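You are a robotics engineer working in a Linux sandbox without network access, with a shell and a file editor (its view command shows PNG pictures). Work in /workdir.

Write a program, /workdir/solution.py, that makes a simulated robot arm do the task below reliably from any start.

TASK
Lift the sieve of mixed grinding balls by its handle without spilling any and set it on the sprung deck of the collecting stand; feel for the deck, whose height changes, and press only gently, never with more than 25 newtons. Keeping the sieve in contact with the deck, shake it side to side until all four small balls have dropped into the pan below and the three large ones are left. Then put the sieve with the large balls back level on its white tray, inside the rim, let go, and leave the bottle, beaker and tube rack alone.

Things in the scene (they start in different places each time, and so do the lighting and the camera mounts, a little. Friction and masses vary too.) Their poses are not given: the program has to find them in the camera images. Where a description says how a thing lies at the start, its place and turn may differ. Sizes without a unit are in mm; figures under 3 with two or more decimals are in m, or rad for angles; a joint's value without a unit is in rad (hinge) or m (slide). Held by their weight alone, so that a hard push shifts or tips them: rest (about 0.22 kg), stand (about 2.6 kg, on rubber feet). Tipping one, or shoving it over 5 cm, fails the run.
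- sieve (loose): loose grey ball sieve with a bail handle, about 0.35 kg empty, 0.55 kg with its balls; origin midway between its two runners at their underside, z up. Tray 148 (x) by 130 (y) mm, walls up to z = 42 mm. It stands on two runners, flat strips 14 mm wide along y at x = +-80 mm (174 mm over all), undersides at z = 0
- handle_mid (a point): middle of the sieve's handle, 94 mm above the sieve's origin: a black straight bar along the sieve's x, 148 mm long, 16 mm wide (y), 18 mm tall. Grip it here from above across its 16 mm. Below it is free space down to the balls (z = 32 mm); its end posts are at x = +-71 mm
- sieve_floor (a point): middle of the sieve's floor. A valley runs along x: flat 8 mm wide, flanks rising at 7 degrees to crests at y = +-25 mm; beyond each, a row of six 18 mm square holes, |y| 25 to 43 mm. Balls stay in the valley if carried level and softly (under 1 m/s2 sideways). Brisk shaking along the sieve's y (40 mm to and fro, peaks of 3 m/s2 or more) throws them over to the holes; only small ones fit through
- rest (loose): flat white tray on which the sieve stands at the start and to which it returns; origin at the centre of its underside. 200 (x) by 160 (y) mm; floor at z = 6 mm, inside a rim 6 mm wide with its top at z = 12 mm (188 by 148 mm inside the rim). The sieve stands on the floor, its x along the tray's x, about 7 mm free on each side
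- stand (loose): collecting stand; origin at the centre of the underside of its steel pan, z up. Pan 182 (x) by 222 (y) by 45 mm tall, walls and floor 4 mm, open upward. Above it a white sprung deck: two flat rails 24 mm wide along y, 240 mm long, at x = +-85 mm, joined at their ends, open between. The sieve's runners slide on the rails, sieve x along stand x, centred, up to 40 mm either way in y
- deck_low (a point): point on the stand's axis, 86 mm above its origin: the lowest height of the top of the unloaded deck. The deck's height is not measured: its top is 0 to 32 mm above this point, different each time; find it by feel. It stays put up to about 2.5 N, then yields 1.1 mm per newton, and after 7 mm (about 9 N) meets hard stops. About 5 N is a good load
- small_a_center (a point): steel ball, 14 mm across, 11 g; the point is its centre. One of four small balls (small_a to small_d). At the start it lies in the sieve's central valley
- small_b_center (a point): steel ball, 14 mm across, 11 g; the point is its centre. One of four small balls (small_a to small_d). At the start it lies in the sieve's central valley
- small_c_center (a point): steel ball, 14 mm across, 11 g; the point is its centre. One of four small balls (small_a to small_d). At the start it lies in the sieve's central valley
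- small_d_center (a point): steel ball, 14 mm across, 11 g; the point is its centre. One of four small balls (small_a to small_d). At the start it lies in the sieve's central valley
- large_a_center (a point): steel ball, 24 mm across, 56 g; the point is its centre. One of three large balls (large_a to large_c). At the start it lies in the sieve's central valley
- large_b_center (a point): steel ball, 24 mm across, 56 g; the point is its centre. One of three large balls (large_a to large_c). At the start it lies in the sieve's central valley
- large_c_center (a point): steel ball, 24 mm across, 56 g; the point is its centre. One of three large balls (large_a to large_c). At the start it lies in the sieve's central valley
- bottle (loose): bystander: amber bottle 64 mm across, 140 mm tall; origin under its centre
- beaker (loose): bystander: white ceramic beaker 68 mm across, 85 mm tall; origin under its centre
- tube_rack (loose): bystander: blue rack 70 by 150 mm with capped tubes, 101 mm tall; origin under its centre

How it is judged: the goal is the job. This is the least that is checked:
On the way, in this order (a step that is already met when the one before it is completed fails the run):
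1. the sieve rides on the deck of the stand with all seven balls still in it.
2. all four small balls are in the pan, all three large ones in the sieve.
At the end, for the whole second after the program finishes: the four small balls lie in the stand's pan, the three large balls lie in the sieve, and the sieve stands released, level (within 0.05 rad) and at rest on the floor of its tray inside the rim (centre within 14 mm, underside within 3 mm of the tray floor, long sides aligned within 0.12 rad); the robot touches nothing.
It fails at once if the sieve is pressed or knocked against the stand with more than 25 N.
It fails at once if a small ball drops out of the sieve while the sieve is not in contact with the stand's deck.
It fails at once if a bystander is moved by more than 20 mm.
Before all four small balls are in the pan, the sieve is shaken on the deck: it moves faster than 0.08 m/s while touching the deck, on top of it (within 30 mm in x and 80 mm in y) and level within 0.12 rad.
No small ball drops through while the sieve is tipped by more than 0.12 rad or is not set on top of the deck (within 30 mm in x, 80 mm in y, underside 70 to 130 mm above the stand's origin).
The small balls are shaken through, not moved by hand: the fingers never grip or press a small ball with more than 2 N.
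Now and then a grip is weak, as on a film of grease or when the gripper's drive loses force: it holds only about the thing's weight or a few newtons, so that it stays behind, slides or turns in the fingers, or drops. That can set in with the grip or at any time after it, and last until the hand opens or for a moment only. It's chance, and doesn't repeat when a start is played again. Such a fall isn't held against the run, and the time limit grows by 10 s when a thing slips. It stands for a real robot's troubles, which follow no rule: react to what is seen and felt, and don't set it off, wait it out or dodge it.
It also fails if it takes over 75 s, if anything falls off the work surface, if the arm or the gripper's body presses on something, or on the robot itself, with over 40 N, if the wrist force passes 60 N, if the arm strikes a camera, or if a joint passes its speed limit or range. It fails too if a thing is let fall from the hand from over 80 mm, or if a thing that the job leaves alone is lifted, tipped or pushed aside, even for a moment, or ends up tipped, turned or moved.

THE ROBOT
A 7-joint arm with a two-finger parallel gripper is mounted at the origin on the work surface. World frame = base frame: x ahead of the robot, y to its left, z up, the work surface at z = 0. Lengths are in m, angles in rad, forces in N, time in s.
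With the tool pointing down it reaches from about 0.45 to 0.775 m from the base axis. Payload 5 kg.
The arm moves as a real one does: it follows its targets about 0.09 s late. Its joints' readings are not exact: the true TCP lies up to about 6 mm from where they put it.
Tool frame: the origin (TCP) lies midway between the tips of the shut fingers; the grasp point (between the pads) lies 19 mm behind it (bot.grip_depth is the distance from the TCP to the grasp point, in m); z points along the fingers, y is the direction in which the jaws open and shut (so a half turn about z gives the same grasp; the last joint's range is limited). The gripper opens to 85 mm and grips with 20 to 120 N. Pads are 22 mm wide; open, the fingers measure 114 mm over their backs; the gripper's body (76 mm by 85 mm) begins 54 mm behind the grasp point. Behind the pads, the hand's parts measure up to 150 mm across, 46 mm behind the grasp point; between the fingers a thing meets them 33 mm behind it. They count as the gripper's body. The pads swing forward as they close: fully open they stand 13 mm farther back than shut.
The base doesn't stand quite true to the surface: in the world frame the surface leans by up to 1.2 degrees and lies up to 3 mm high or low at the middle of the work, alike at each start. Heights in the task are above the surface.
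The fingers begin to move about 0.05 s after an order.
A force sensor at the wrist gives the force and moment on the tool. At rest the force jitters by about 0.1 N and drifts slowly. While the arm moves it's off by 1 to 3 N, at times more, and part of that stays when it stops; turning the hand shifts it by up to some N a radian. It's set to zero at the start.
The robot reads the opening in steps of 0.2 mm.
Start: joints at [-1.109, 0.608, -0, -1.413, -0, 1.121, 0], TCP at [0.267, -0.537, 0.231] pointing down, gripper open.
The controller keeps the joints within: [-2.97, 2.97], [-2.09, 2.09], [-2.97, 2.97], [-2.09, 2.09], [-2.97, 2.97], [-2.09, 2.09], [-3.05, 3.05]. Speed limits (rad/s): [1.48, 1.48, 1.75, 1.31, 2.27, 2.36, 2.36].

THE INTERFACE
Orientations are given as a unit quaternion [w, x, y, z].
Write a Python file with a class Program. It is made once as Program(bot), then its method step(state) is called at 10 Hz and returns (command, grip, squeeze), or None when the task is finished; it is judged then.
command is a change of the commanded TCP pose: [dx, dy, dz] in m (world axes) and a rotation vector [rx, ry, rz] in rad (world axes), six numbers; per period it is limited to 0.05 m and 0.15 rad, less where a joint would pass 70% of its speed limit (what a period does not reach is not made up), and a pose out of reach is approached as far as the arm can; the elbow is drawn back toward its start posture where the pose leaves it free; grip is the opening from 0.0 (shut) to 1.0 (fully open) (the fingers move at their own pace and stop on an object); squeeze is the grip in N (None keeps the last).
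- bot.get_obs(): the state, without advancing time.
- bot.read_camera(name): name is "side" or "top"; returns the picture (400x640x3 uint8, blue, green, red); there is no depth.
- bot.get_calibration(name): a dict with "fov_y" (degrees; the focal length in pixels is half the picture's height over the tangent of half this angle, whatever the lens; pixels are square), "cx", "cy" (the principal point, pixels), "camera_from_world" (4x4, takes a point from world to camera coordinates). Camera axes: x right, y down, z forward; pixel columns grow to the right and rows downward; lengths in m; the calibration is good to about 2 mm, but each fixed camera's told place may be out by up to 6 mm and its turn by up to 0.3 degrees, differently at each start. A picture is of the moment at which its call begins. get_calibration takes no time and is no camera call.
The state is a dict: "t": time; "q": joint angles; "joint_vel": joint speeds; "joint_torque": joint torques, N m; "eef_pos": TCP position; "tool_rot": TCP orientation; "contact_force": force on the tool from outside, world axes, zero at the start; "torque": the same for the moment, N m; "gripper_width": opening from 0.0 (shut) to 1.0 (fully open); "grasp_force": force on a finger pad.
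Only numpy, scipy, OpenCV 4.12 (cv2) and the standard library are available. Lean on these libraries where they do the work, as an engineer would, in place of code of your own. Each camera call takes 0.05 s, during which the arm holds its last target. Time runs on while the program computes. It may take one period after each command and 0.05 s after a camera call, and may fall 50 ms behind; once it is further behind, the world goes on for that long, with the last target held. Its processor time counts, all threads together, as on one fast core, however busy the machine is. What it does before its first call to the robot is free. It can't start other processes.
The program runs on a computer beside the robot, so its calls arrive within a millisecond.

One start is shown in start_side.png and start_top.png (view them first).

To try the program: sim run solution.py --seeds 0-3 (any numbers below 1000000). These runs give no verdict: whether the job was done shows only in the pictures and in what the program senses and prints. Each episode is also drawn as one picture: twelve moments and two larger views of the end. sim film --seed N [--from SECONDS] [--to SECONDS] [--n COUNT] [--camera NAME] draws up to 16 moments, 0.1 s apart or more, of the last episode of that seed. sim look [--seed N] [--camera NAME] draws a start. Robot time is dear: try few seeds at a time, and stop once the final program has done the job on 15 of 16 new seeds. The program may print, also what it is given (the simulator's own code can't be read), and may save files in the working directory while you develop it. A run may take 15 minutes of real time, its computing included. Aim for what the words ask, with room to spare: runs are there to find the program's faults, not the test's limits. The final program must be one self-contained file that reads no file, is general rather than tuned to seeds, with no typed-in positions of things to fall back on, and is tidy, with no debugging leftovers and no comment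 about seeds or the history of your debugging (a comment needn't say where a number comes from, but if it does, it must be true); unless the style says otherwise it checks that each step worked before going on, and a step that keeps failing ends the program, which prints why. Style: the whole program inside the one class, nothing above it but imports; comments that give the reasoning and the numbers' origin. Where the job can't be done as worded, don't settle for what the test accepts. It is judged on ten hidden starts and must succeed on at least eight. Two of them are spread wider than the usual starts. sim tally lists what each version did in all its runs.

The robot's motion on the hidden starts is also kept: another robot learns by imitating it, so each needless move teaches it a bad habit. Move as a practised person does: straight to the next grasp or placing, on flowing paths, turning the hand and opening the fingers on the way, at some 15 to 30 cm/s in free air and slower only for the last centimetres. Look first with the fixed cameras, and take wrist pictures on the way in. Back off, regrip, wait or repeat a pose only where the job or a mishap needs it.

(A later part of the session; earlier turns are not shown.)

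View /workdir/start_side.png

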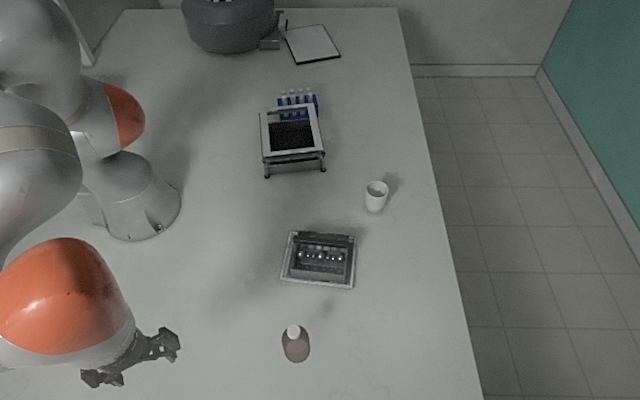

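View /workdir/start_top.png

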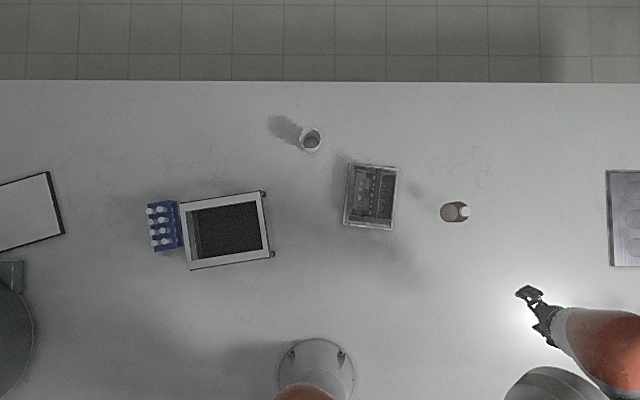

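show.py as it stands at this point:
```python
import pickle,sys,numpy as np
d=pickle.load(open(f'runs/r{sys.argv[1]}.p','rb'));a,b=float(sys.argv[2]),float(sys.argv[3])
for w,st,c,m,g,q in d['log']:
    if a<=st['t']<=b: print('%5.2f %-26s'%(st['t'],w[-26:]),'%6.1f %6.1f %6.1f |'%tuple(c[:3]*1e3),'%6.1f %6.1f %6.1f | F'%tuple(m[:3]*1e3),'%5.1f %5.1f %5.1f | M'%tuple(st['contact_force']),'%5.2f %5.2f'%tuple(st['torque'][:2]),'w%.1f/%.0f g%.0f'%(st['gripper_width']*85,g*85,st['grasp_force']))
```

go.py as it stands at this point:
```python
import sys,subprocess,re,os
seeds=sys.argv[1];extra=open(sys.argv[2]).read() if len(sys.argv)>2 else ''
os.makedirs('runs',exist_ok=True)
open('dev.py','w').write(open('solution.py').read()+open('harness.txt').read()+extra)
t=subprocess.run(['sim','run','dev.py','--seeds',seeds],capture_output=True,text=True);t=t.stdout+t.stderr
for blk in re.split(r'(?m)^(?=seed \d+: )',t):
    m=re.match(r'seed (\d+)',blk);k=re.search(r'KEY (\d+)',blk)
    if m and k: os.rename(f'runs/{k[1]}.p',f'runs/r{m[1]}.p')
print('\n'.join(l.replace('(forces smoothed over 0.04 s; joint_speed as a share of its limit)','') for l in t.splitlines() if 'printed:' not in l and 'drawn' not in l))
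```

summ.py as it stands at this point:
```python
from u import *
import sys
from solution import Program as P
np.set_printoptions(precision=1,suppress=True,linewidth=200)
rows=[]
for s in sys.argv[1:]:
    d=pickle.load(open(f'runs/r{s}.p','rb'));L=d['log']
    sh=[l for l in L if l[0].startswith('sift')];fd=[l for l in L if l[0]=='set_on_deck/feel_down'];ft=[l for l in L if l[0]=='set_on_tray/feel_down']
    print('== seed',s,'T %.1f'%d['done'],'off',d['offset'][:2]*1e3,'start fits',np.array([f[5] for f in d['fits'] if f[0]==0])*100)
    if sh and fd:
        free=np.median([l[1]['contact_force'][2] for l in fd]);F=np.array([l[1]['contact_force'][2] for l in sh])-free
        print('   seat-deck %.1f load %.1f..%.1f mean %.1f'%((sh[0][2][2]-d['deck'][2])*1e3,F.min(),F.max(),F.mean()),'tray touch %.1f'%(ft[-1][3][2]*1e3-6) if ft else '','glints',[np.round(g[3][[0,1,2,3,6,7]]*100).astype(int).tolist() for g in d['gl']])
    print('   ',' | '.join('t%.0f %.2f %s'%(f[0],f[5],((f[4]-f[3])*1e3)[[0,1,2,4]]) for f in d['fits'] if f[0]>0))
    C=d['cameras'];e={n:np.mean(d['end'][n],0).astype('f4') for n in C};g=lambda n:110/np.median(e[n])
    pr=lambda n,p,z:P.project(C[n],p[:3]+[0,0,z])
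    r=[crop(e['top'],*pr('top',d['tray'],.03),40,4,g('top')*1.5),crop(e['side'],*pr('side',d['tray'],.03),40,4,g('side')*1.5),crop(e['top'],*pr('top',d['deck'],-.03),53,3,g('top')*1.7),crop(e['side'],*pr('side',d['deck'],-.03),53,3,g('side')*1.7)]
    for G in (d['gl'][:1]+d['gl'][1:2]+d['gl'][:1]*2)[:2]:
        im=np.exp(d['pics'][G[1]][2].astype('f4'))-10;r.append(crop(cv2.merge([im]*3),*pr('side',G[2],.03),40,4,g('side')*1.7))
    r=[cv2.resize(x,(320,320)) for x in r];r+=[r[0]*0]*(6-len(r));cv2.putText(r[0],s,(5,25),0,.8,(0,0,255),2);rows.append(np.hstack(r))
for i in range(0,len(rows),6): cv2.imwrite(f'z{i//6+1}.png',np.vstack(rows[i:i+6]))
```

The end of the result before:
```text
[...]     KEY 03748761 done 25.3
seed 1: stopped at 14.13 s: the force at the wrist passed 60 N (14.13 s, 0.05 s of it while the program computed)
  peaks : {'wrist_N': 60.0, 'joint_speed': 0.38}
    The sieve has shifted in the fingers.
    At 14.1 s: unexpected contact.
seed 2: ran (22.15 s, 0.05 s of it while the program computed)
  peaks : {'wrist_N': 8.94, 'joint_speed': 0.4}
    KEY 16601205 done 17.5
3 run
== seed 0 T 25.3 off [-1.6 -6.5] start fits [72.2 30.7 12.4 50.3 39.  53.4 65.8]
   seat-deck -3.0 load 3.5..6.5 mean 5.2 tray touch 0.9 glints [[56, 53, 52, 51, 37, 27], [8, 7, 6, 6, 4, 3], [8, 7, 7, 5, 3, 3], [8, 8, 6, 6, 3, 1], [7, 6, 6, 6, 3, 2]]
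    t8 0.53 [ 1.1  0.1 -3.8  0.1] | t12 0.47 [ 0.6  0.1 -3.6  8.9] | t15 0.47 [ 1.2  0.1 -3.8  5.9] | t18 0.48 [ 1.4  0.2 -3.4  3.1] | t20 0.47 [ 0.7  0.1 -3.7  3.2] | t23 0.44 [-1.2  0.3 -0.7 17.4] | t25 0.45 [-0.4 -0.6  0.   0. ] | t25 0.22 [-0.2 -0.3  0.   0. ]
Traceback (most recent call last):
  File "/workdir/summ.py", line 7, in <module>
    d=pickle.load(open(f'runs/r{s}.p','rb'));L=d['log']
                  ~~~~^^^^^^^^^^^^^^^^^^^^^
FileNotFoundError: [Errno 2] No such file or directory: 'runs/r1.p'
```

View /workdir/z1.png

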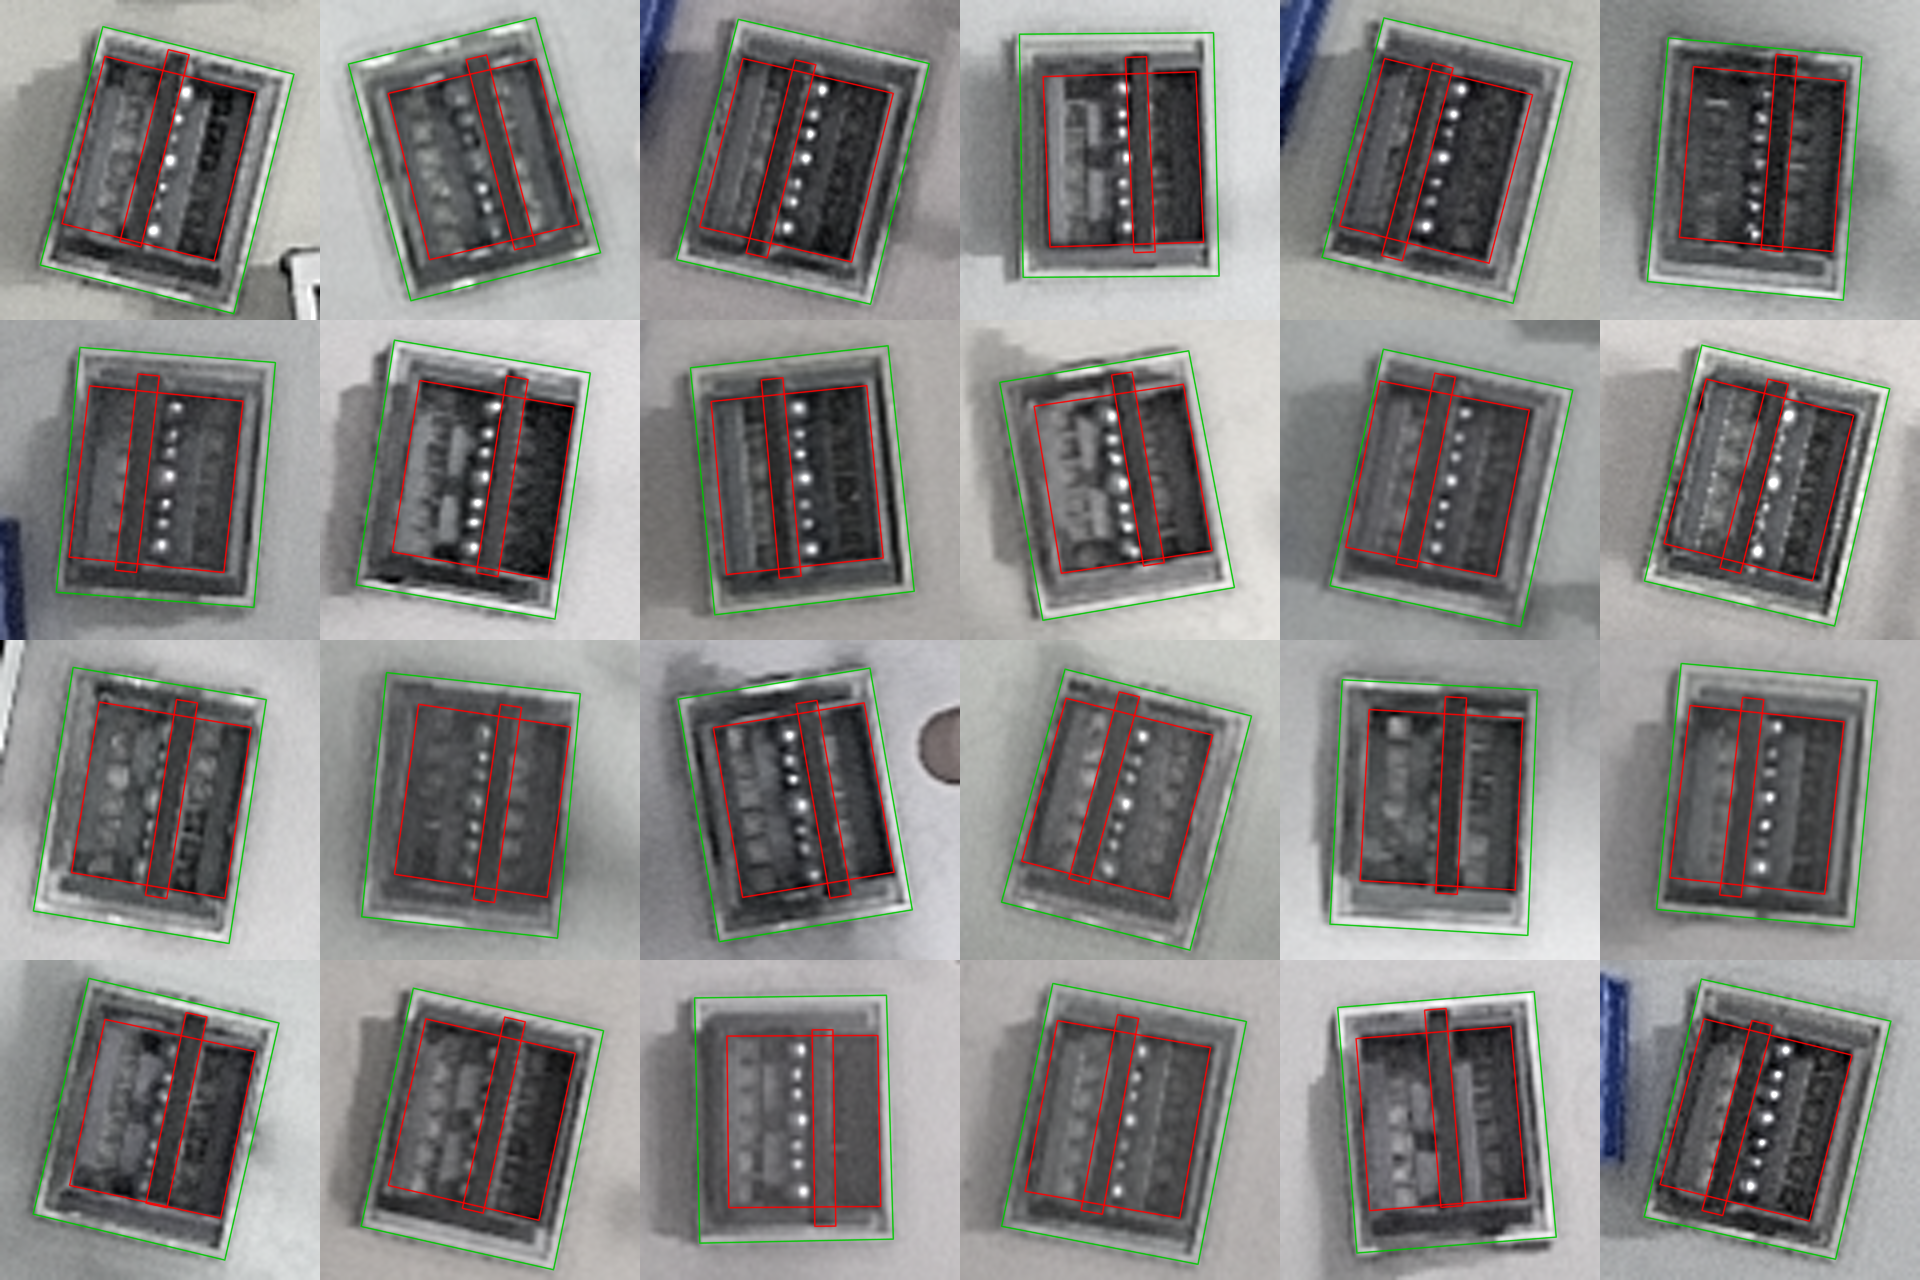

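```bash
cd /workdir; python3 - <<'E'
s=open('harness.txt').read()
s=s.replace("""        if r is None:
            k='%08d'%int(abs(s.cal['top']['camera_from_world'][0,3]*1e9)%1e8);print('KEY',k,'done %.1f'%s.done)
            _pk.dump({a:getattr(s,a) for a in'log pics fits gl cal cameras tray deck offset end done'.split()},open(f'runs/{k}.p','wb'));return None
""","""        k='%08d'%int(abs(s.cal['top']['camera_from_world'][0,3]*1e9)%1e8)
        if not s.log: print('KEY',k)
        if r is None or len(s.log)%3==0 or np.linalg.norm(st['contact_force'])>9:
            _pk.dump({a:getattr(s,a,None) for a in'log pics fits gl cal cameras tray deck offset end done'.split()},open(f'runs/{k}.p','wb'))
        if r is None: print('done %.1f'%s.done);return None
""")
open('harness.txt','w').write(s)
s=open('go.py').read().replace("if 'printed:' not in l","if 'KEY' not in l and 'printed:' not in l");open('go.py','w').write(s)
s=open('summ.py').read().replace("'T %.1f'%d['done']","'T %.1f'%(d['done'] or -1)").replace("    C=d['cameras']","    if d['end'] is None: continue\n    C=d['cameras']");open('summ.py','w').write(s)
E
sim film --seed 1 --from 4 --to 14.1 --n 12 --camera side; python3 summ.py 0 2; python3 show.py 2 2.5 9.5
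```

View /workdir/pics/part_2_1.png

View /workdir/z1.png

```text
picture: /workdir/pics/part_2_1.png
== seed 0 T 25.3 off [-1.6 -6.5] start fits [72.2 30.7 12.4 50.3 39.  53.4 65.8]
   seat-deck -3.0 load 3.5..6.5 mean 5.2 tray touch 0.9 glints [[56, 53, 52, 51, 37, 27], [8, 7, 6, 6, 4, 3], [8, 7, 7, 5, 3, 3], [8, 8, 6, 6, 3, 1], [7, 6, 6, 6, 3, 2]]
    t8 0.53 [ 1.1  0.1 -3.8  0.1] | t12 0.47 [ 0.6  0.1 -3.6  8.9] | t15 0.47 [ 1.2  0.1 -3.8  5.9] | t18 0.48 [ 1.4  0.2 -3.4  3.1] | t20 0.47 [ 0.7  0.1 -3.7  3.2] | t23 0.44 [-1.2  0.3 -0.7 17.4] | t25 0.45 [-0.4 -0.6  0.   0. ] | t25 0.22 [-0.2 -0.3  0.   0. ]
== seed 2 T 17.5 off [-0.9 -4.5] start fits [69.9 38.4  7.9 46.  36.3 44.6 65.3]
   seat-deck -3.0 load 4.4..6.7 mean 5.4 tray touch 0.5 glints [[57, 54, 51, 51, 37, 25], [8, 5, 4, 4, 2, 2]]
    t8 0.53 [  1.4  -0.3   0.3 -38.2] | t12 0.44 [ 1.7 -0.4 -0.1 -2.9] | t15 0.37 [ -0.2   0.    0.8 -18.4] | t18 0.38 [0.4 1.4 0.  0. ] | t18 0.23 [-1.6 -2.2  0.   0. ]
 2.55 pick/travel                 455.4   -1.1  119.7 |  445.0  -53.5  123.2 | F  -0.5  -0.4   0.6 | M -0.01 -0.01 w52.0/52 g0
 2.65 pick/travel                 460.6   28.1  117.7 |  451.2  -23.9  121.2 | F   0.2   0.4  -0.5 | M -0.00 -0.01 w52.0/52 g0
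 2.75 pick/travel                 465.4   56.8  115.7 |  456.9    5.5  119.2 | F   0.2   1.0  -0.9 | M  0.00 -0.00 w52.0/52 g0
 2.85 pick/travel                 469.7   85.0  113.8 |  462.0   34.5  117.3 | F  -0.6   0.6  -0.1 | M  0.01 -0.02 w52.0/52 g0
 2.95 pick/travel                 473.6  112.7  111.8 |  466.7   63.1  115.3 | F   0.0  -0.5   0.4 | M  0.02 -0.01 w52.0/52 g0
 3.05 pick/travel                 477.2  139.9  109.8 |  470.9   91.2  113.4 | F   0.3  -1.0   0.4 | M -0.01 -0.01 w52.0/52 g0
 3.15 pick/travel                 480.4  166.2  107.9 |  474.7  118.8  111.4 | F   1.0  -0.4   0.8 | M -0.01 -0.00 w52.0/52 g0
 3.25 pick/travel                 483.3  190.8  106.0 |  478.2  145.8  109.4 | F  -0.3  -0.4   0.1 | M  0.02 -0.01 w52.0/52 g0
 3.35 pick/travel                 485.7  212.9  104.3 |  481.3  171.7  107.5 | F   0.9  -0.7   0.7 | M  0.02 -0.00 w52.0/52 g0
 3.45 pick/travel                 487.6  231.4  102.0 |  484.0  195.7  105.7 | F  -0.2   1.1   0.2 | M  0.01 -0.02 w52.0/52 g0
 3.55 pick/travel                 489.1  245.8   97.3 |  486.3  216.9  103.8 | F   0.7   0.8   0.2 | M  0.02 -0.00 w52.0/52 g0
 3.65 pick/travel                 490.2  256.0   88.7 |  488.1  234.4  100.8 | F   0.1  -0.2   0.1 | M  0.05 -0.02 w52.0/52 g0
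 3.75 pick/travel                 490.8  262.3   76.1 |  489.5  247.9   95.0 | F  -0.4   0.8   1.3 | M  0.03 -0.01 w52.0/52 g0
 3.85 pick/travel                 491.1  265.6   61.0 |  490.4  257.3   85.4 | F  -0.1   0.7   1.8 | M  0.02 -0.02 w52.0/52 g0
 3.95 pick/travel                 491.2  266.8   45.2 |  490.9  262.9   72.4 | F   0.6   0.7   0.9 | M  0.02  0.01 w52.0/52 g0
 4.05 pick/travel                 491.3  267.1   30.3 |  491.2  265.8   57.3 | F   1.3  -0.3  -0.3 | M  0.02 -0.01 w52.0/52 g0
 4.15 pick/travel                 491.3  267.1   18.3 |  491.2  266.9   41.8 | F  -0.8   0.3  -0.0 | M  0.02 -0.02 w52.0/52 g0
 4.25 pick/travel                 491.3  267.1   10.4 |  491.2  267.1   27.8 | F   0.4   0.2  -0.4 | M  0.01  0.00 w52.0/52 g0
 4.35 pick/travel                 491.3  267.1    6.8 |  491.2  267.1   16.8 | F  -0.2   0.2  -0.8 | M  0.00  0.01 w52.0/52 g0
 4.45 pick/travel                 491.3  267.1    6.0 |  491.1  267.1    9.9 | F   0.1   0.6  -0.4 | M -0.01  0.02 w52.0/52 g0
 4.55 pick/pause                  491.3  267.1    6.0 |  491.1  267.1    6.9 | F   0.1   0.1  -0.1 | M  0.01  0.01 w52.0/52 g0
 4.65 pick/pause                  491.3  267.1    6.0 |  491.2  267.1    6.1 | F   0.4  -0.1   0.1 | M -0.00 -0.01 w52.0/44 g0
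 4.75 pick                        491.3  267.1    6.0 |  491.2  267.1    6.0 | F  -0.0   0.2   0.1 | M  0.00 -0.01 w46.1/40 g0
 4.85 pick                        491.3  267.1    6.0 |  491.2  267.1    6.0 | F   0.4   0.1   0.1 | M  0.01  0.03 w40.2/36 g0
 4.95 pick                        491.3  267.1    6.0 |  491.3  267.1    6.0 | F   0.0   0.3   0.3 | M -0.00  0.02 w36.3/32 g0
 5.05 pick                        491.3  267.1    6.0 |  491.3  267.1    6.0 | F   0.0   0.1   0.5 | M  0.00  0.00 w32.2/28 g0
 5.15 pick                        491.3  267.1    6.0 |  491.3  267.1    6.0 | F   0.1  -0.0   0.3 | M -0.02 -0.01 w28.4/24 g0
 5.25 pick/pause                  491.3  267.1    6.0 |  492.2  271.6    6.0 | F   0.1  -0.6   1.3 | M -0.20  0.01 w24.3/24 g1
 5.35 pick/pause                  491.3  267.1    6.0 |  491.8  270.2    6.0 | F  -0.1   0.7   0.2 | M  0.03 -0.00 w24.3/24 g0
 5.45 pick                        491.3  267.1    6.0 |  491.4  267.5    6.0 | F  -0.0  -0.6  -0.1 | M -0.04  0.02 w24.3/0 g0
 5.55 pick                        491.3  267.1    6.0 |  491.3  267.1    6.0 | F  -0.1  -0.1  -0.1 | M -0.01  0.01 w18.4/0 g0
 5.65 set_on_deck/carry/travel    491.3  267.1    6.7 |  491.4  267.2    6.1 | F  -0.1   0.5   4.4 | M -0.09  0.03 w14.9/0 g78
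 5.75 set_on_deck/carry/travel    491.3  267.1    9.7 |  491.2  267.1    6.2 | F  -0.0  -0.2  -4.0 | M -0.07 -0.01 w14.9/0 g78
 5.85 set_on_deck/carry/travel    491.3  267.1   16.7 |  491.0  267.0    7.4 | F  -0.3  -0.4  -5.5 | M -0.02 -0.00 w14.9/0 g78
 5.95 set_on_deck/carry/travel    491.3  267.1   28.4 |  491.0  266.9   11.5 | F  -0.3   0.1  -6.4 | M  0.01 -0.01 w14.9/0 g78
 6.05 set_on_deck/carry/travel    491.3  267.1   44.0 |  491.0  266.9   19.6 | F  -1.1   0.2  -5.4 | M -0.02 -0.01 w14.9/0 g78
 6.15 set_on_deck/carry/travel    491.3  267.1   62.0 |  491.0  267.0   32.1 | F  -0.1   0.8  -6.2 | M -0.00 -0.03 w14.9/0 g78
 6.25 set_on_deck/carry/travel    491.3  266.8   80.7 |  491.1  267.0   48.2 | F  -0.1  -0.8  -5.7 | M -0.01 -0.01 w14.9/0 g78
 6.35 set_on_deck/carry/travel    491.3  265.4   98.6 |  491.2  266.9   66.2 | F  -0.2   1.3  -5.4 | M  0.00 -0.03 w14.9/0 g78
 6.45 set_on_deck/carry/travel    491.5  261.8  114.3 |  491.3  266.3   84.6 | F   0.3   0.3  -4.7 | M  0.01 -0.02 w14.9/0 g78
 6.55 set_on_deck/carry/travel    491.7  254.8  125.9 |  491.3  264.4  101.9 | F   0.7   0.4  -5.3 | M  0.04 -0.02 w14.9/0 g78
 6.65 set_on_deck/carry/travel    492.2  243.7  132.9 |  491.5  259.9  116.5 | F  -0.2   0.1  -5.5 | M  0.03 -0.02 w14.9/0 g78
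 6.75 set_on_deck/carry/travel    492.8  228.2  136.0 |  491.9  252.0  127.0 | F   0.9   1.4  -4.4 | M  0.10 -0.03 w14.9/0 g78
 6.85 set_on_deck/carry/travel    493.5  208.5  136.6 |  492.3  239.8  133.2 | F   0.6   1.0  -4.1 | M  0.07 -0.02 w14.9/0 g78
 6.95 set_on_deck/carry/travel    494.4  185.5  136.6 |  493.0  223.3  135.8 | F   0.3   0.9  -4.5 | M  0.04 -0.01 w14.9/0 g78
 7.05 set_on_deck/carry/travel    495.4  160.3  136.6 |  493.8  202.9  136.4 | F   0.1   1.1  -5.1 | M  0.04 -0.02 w14.9/0 g78
 7.15 set_on_deck/carry/travel    496.4  134.0  136.6 |  494.7  179.5  136.5 | F   1.1   0.4  -4.4 | M  0.03 -0.01 w14.9/0 g78
 7.25 set_on_deck/carry/travel    497.5  107.4  136.6 |  495.7  154.1  136.5 | F  -0.4  -0.1  -4.7 | M  0.01 -0.04 w14.9/0 g78
 7.35 set_on_deck/carry/travel    498.5   80.7  136.6 |  496.8  127.7  136.5 | F  -0.8   0.6  -5.3 | M -0.01 -0.03 w14.9/0 g78
 7.45 set_on_deck/carry/travel    499.5   54.4  136.6 |  497.8  101.1  136.5 | F   0.2  -0.4  -5.3 | M -0.00 -0.04 w14.9/0 g78
 7.55 set_on_deck/carry/travel    500.5   29.2  136.6 |  498.8   74.6  136.5 | F   0.4  -0.1  -4.7 | M -0.02 -0.05 w14.9/0 g78
 7.65 set_on_deck/carry/travel    501.4    6.2  136.6 |  499.9   48.6  136.5 | F  -0.1  -0.8  -5.2 | M -0.02 -0.04 w14.9/0 g78
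 7.75 set_on_deck/carry/travel    502.2  -13.5  136.6 |  500.8   24.0  136.5 | F   0.0  -0.4  -6.3 | M -0.05 -0.04 w14.9/0 g78
 7.85 set_on_deck/carry/travel    502.8  -29.0  135.5 |  501.6    1.9  136.5 | F  -1.0  -1.3  -5.5 | M -0.07 -0.03 w14.9/0 g78
 7.95 set_on_deck/carry/travel    503.2  -40.1  132.0 |  502.3  -16.8  136.1 | F  -0.7  -1.1  -5.0 | M -0.11 -0.03 w14.9/0 g78
 8.05 set_on_deck/carry/travel    503.5  -47.1  127.3 |  502.8  -31.3  134.3 | F   0.0  -0.3  -4.2 | M -0.11 -0.02 w14.9/0 g78
 8.15 set_on_deck/carry/travel    503.6  -50.7  123.8 |  503.2  -41.4  130.6 | F   0.3  -1.3  -4.7 | M -0.09 -0.02 w14.9/0 g78
 8.25 set_on_deck/carry/travel    503.7  -52.1  122.6 |  503.3  -47.7  126.4 | F  -0.2  -0.2  -5.3 | M -0.07 -0.02 w14.9/0 g78
 8.35 set_on_deck/carry/travel    503.7  -52.4  122.6 |  503.4  -50.8  123.6 | F   0.1  -0.3  -5.4 | M -0.06 -0.03 w14.9/0 g78
 8.45 set_on_deck/feel_down       503.7  -52.4  119.0 |  503.4  -52.1  122.6 | F   0.5  -0.3  -5.6 | M -0.01 -0.01 w14.9/0 g78
 8.60 set_on_deck/feel_down       503.7  -52.4  116.5 |  503.6  -52.4  121.4 | F   0.4  -0.3  -4.8 | M  0.01 -0.02 w14.9/0 g78
 8.70 set_on_deck/feel_down       503.7  -52.4  114.7 |  503.5  -52.4  118.4 | F   0.0  -0.2  -5.4 | M  0.00  0.00 w14.9/0 g78
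 8.80 set_on_deck/feel_down       503.7  -52.4  112.9 |  503.5  -52.4  116.0 | F   0.2  -0.3  -5.2 | M -0.01 -0.02 w14.9/0 g78
 8.90 set_on_deck/feel_down       503.7  -52.4  111.1 |  503.5  -52.4  114.1 | F   0.4   0.1  -5.3 | M -0.01 -0.02 w14.9/0 g78
 9.00 set_on_deck/feel_down       503.7  -52.4  109.3 |  503.5  -52.4  112.3 | F  -0.1   0.1  -5.1 | M -0.01 -0.01 w14.9/0 g78
 9.10 set_on_deck/feel_down       503.7  -52.4  107.5 |  503.5  -52.4  110.5 | F  -0.0   0.1  -5.1 | M -0.01  0.00 w14.9/0 g78
 9.20 set_on_deck/feel_down       503.7  -52.4  105.7 |  503.5  -52.4  108.7 | F  -0.1   0.0  -5.5 | M -0.00 -0.01 w14.9/0 g78
 9.30 set_on_deck/feel_down       503.7  -52.4  103.9 |  503.5  -52.4  106.9 | F   0.1  -0.3  -5.4 | M  0.01 -0.01 w14.9/0 g78
 9.40 set_on_deck/feel_down       503.7  -52.4  102.1 |  503.5  -52.4  105.1 | F  -0.1   0.2  -5.0 | M  0.03 -0.02 w14.9/0 g78
 9.50 set_on_deck                 503.7  -52.4  101.6 |  503.5  -52.4  103.4 | F  -0.5   0.3  -1.9 | M -0.03  0.11 w14.9/0 g79
```

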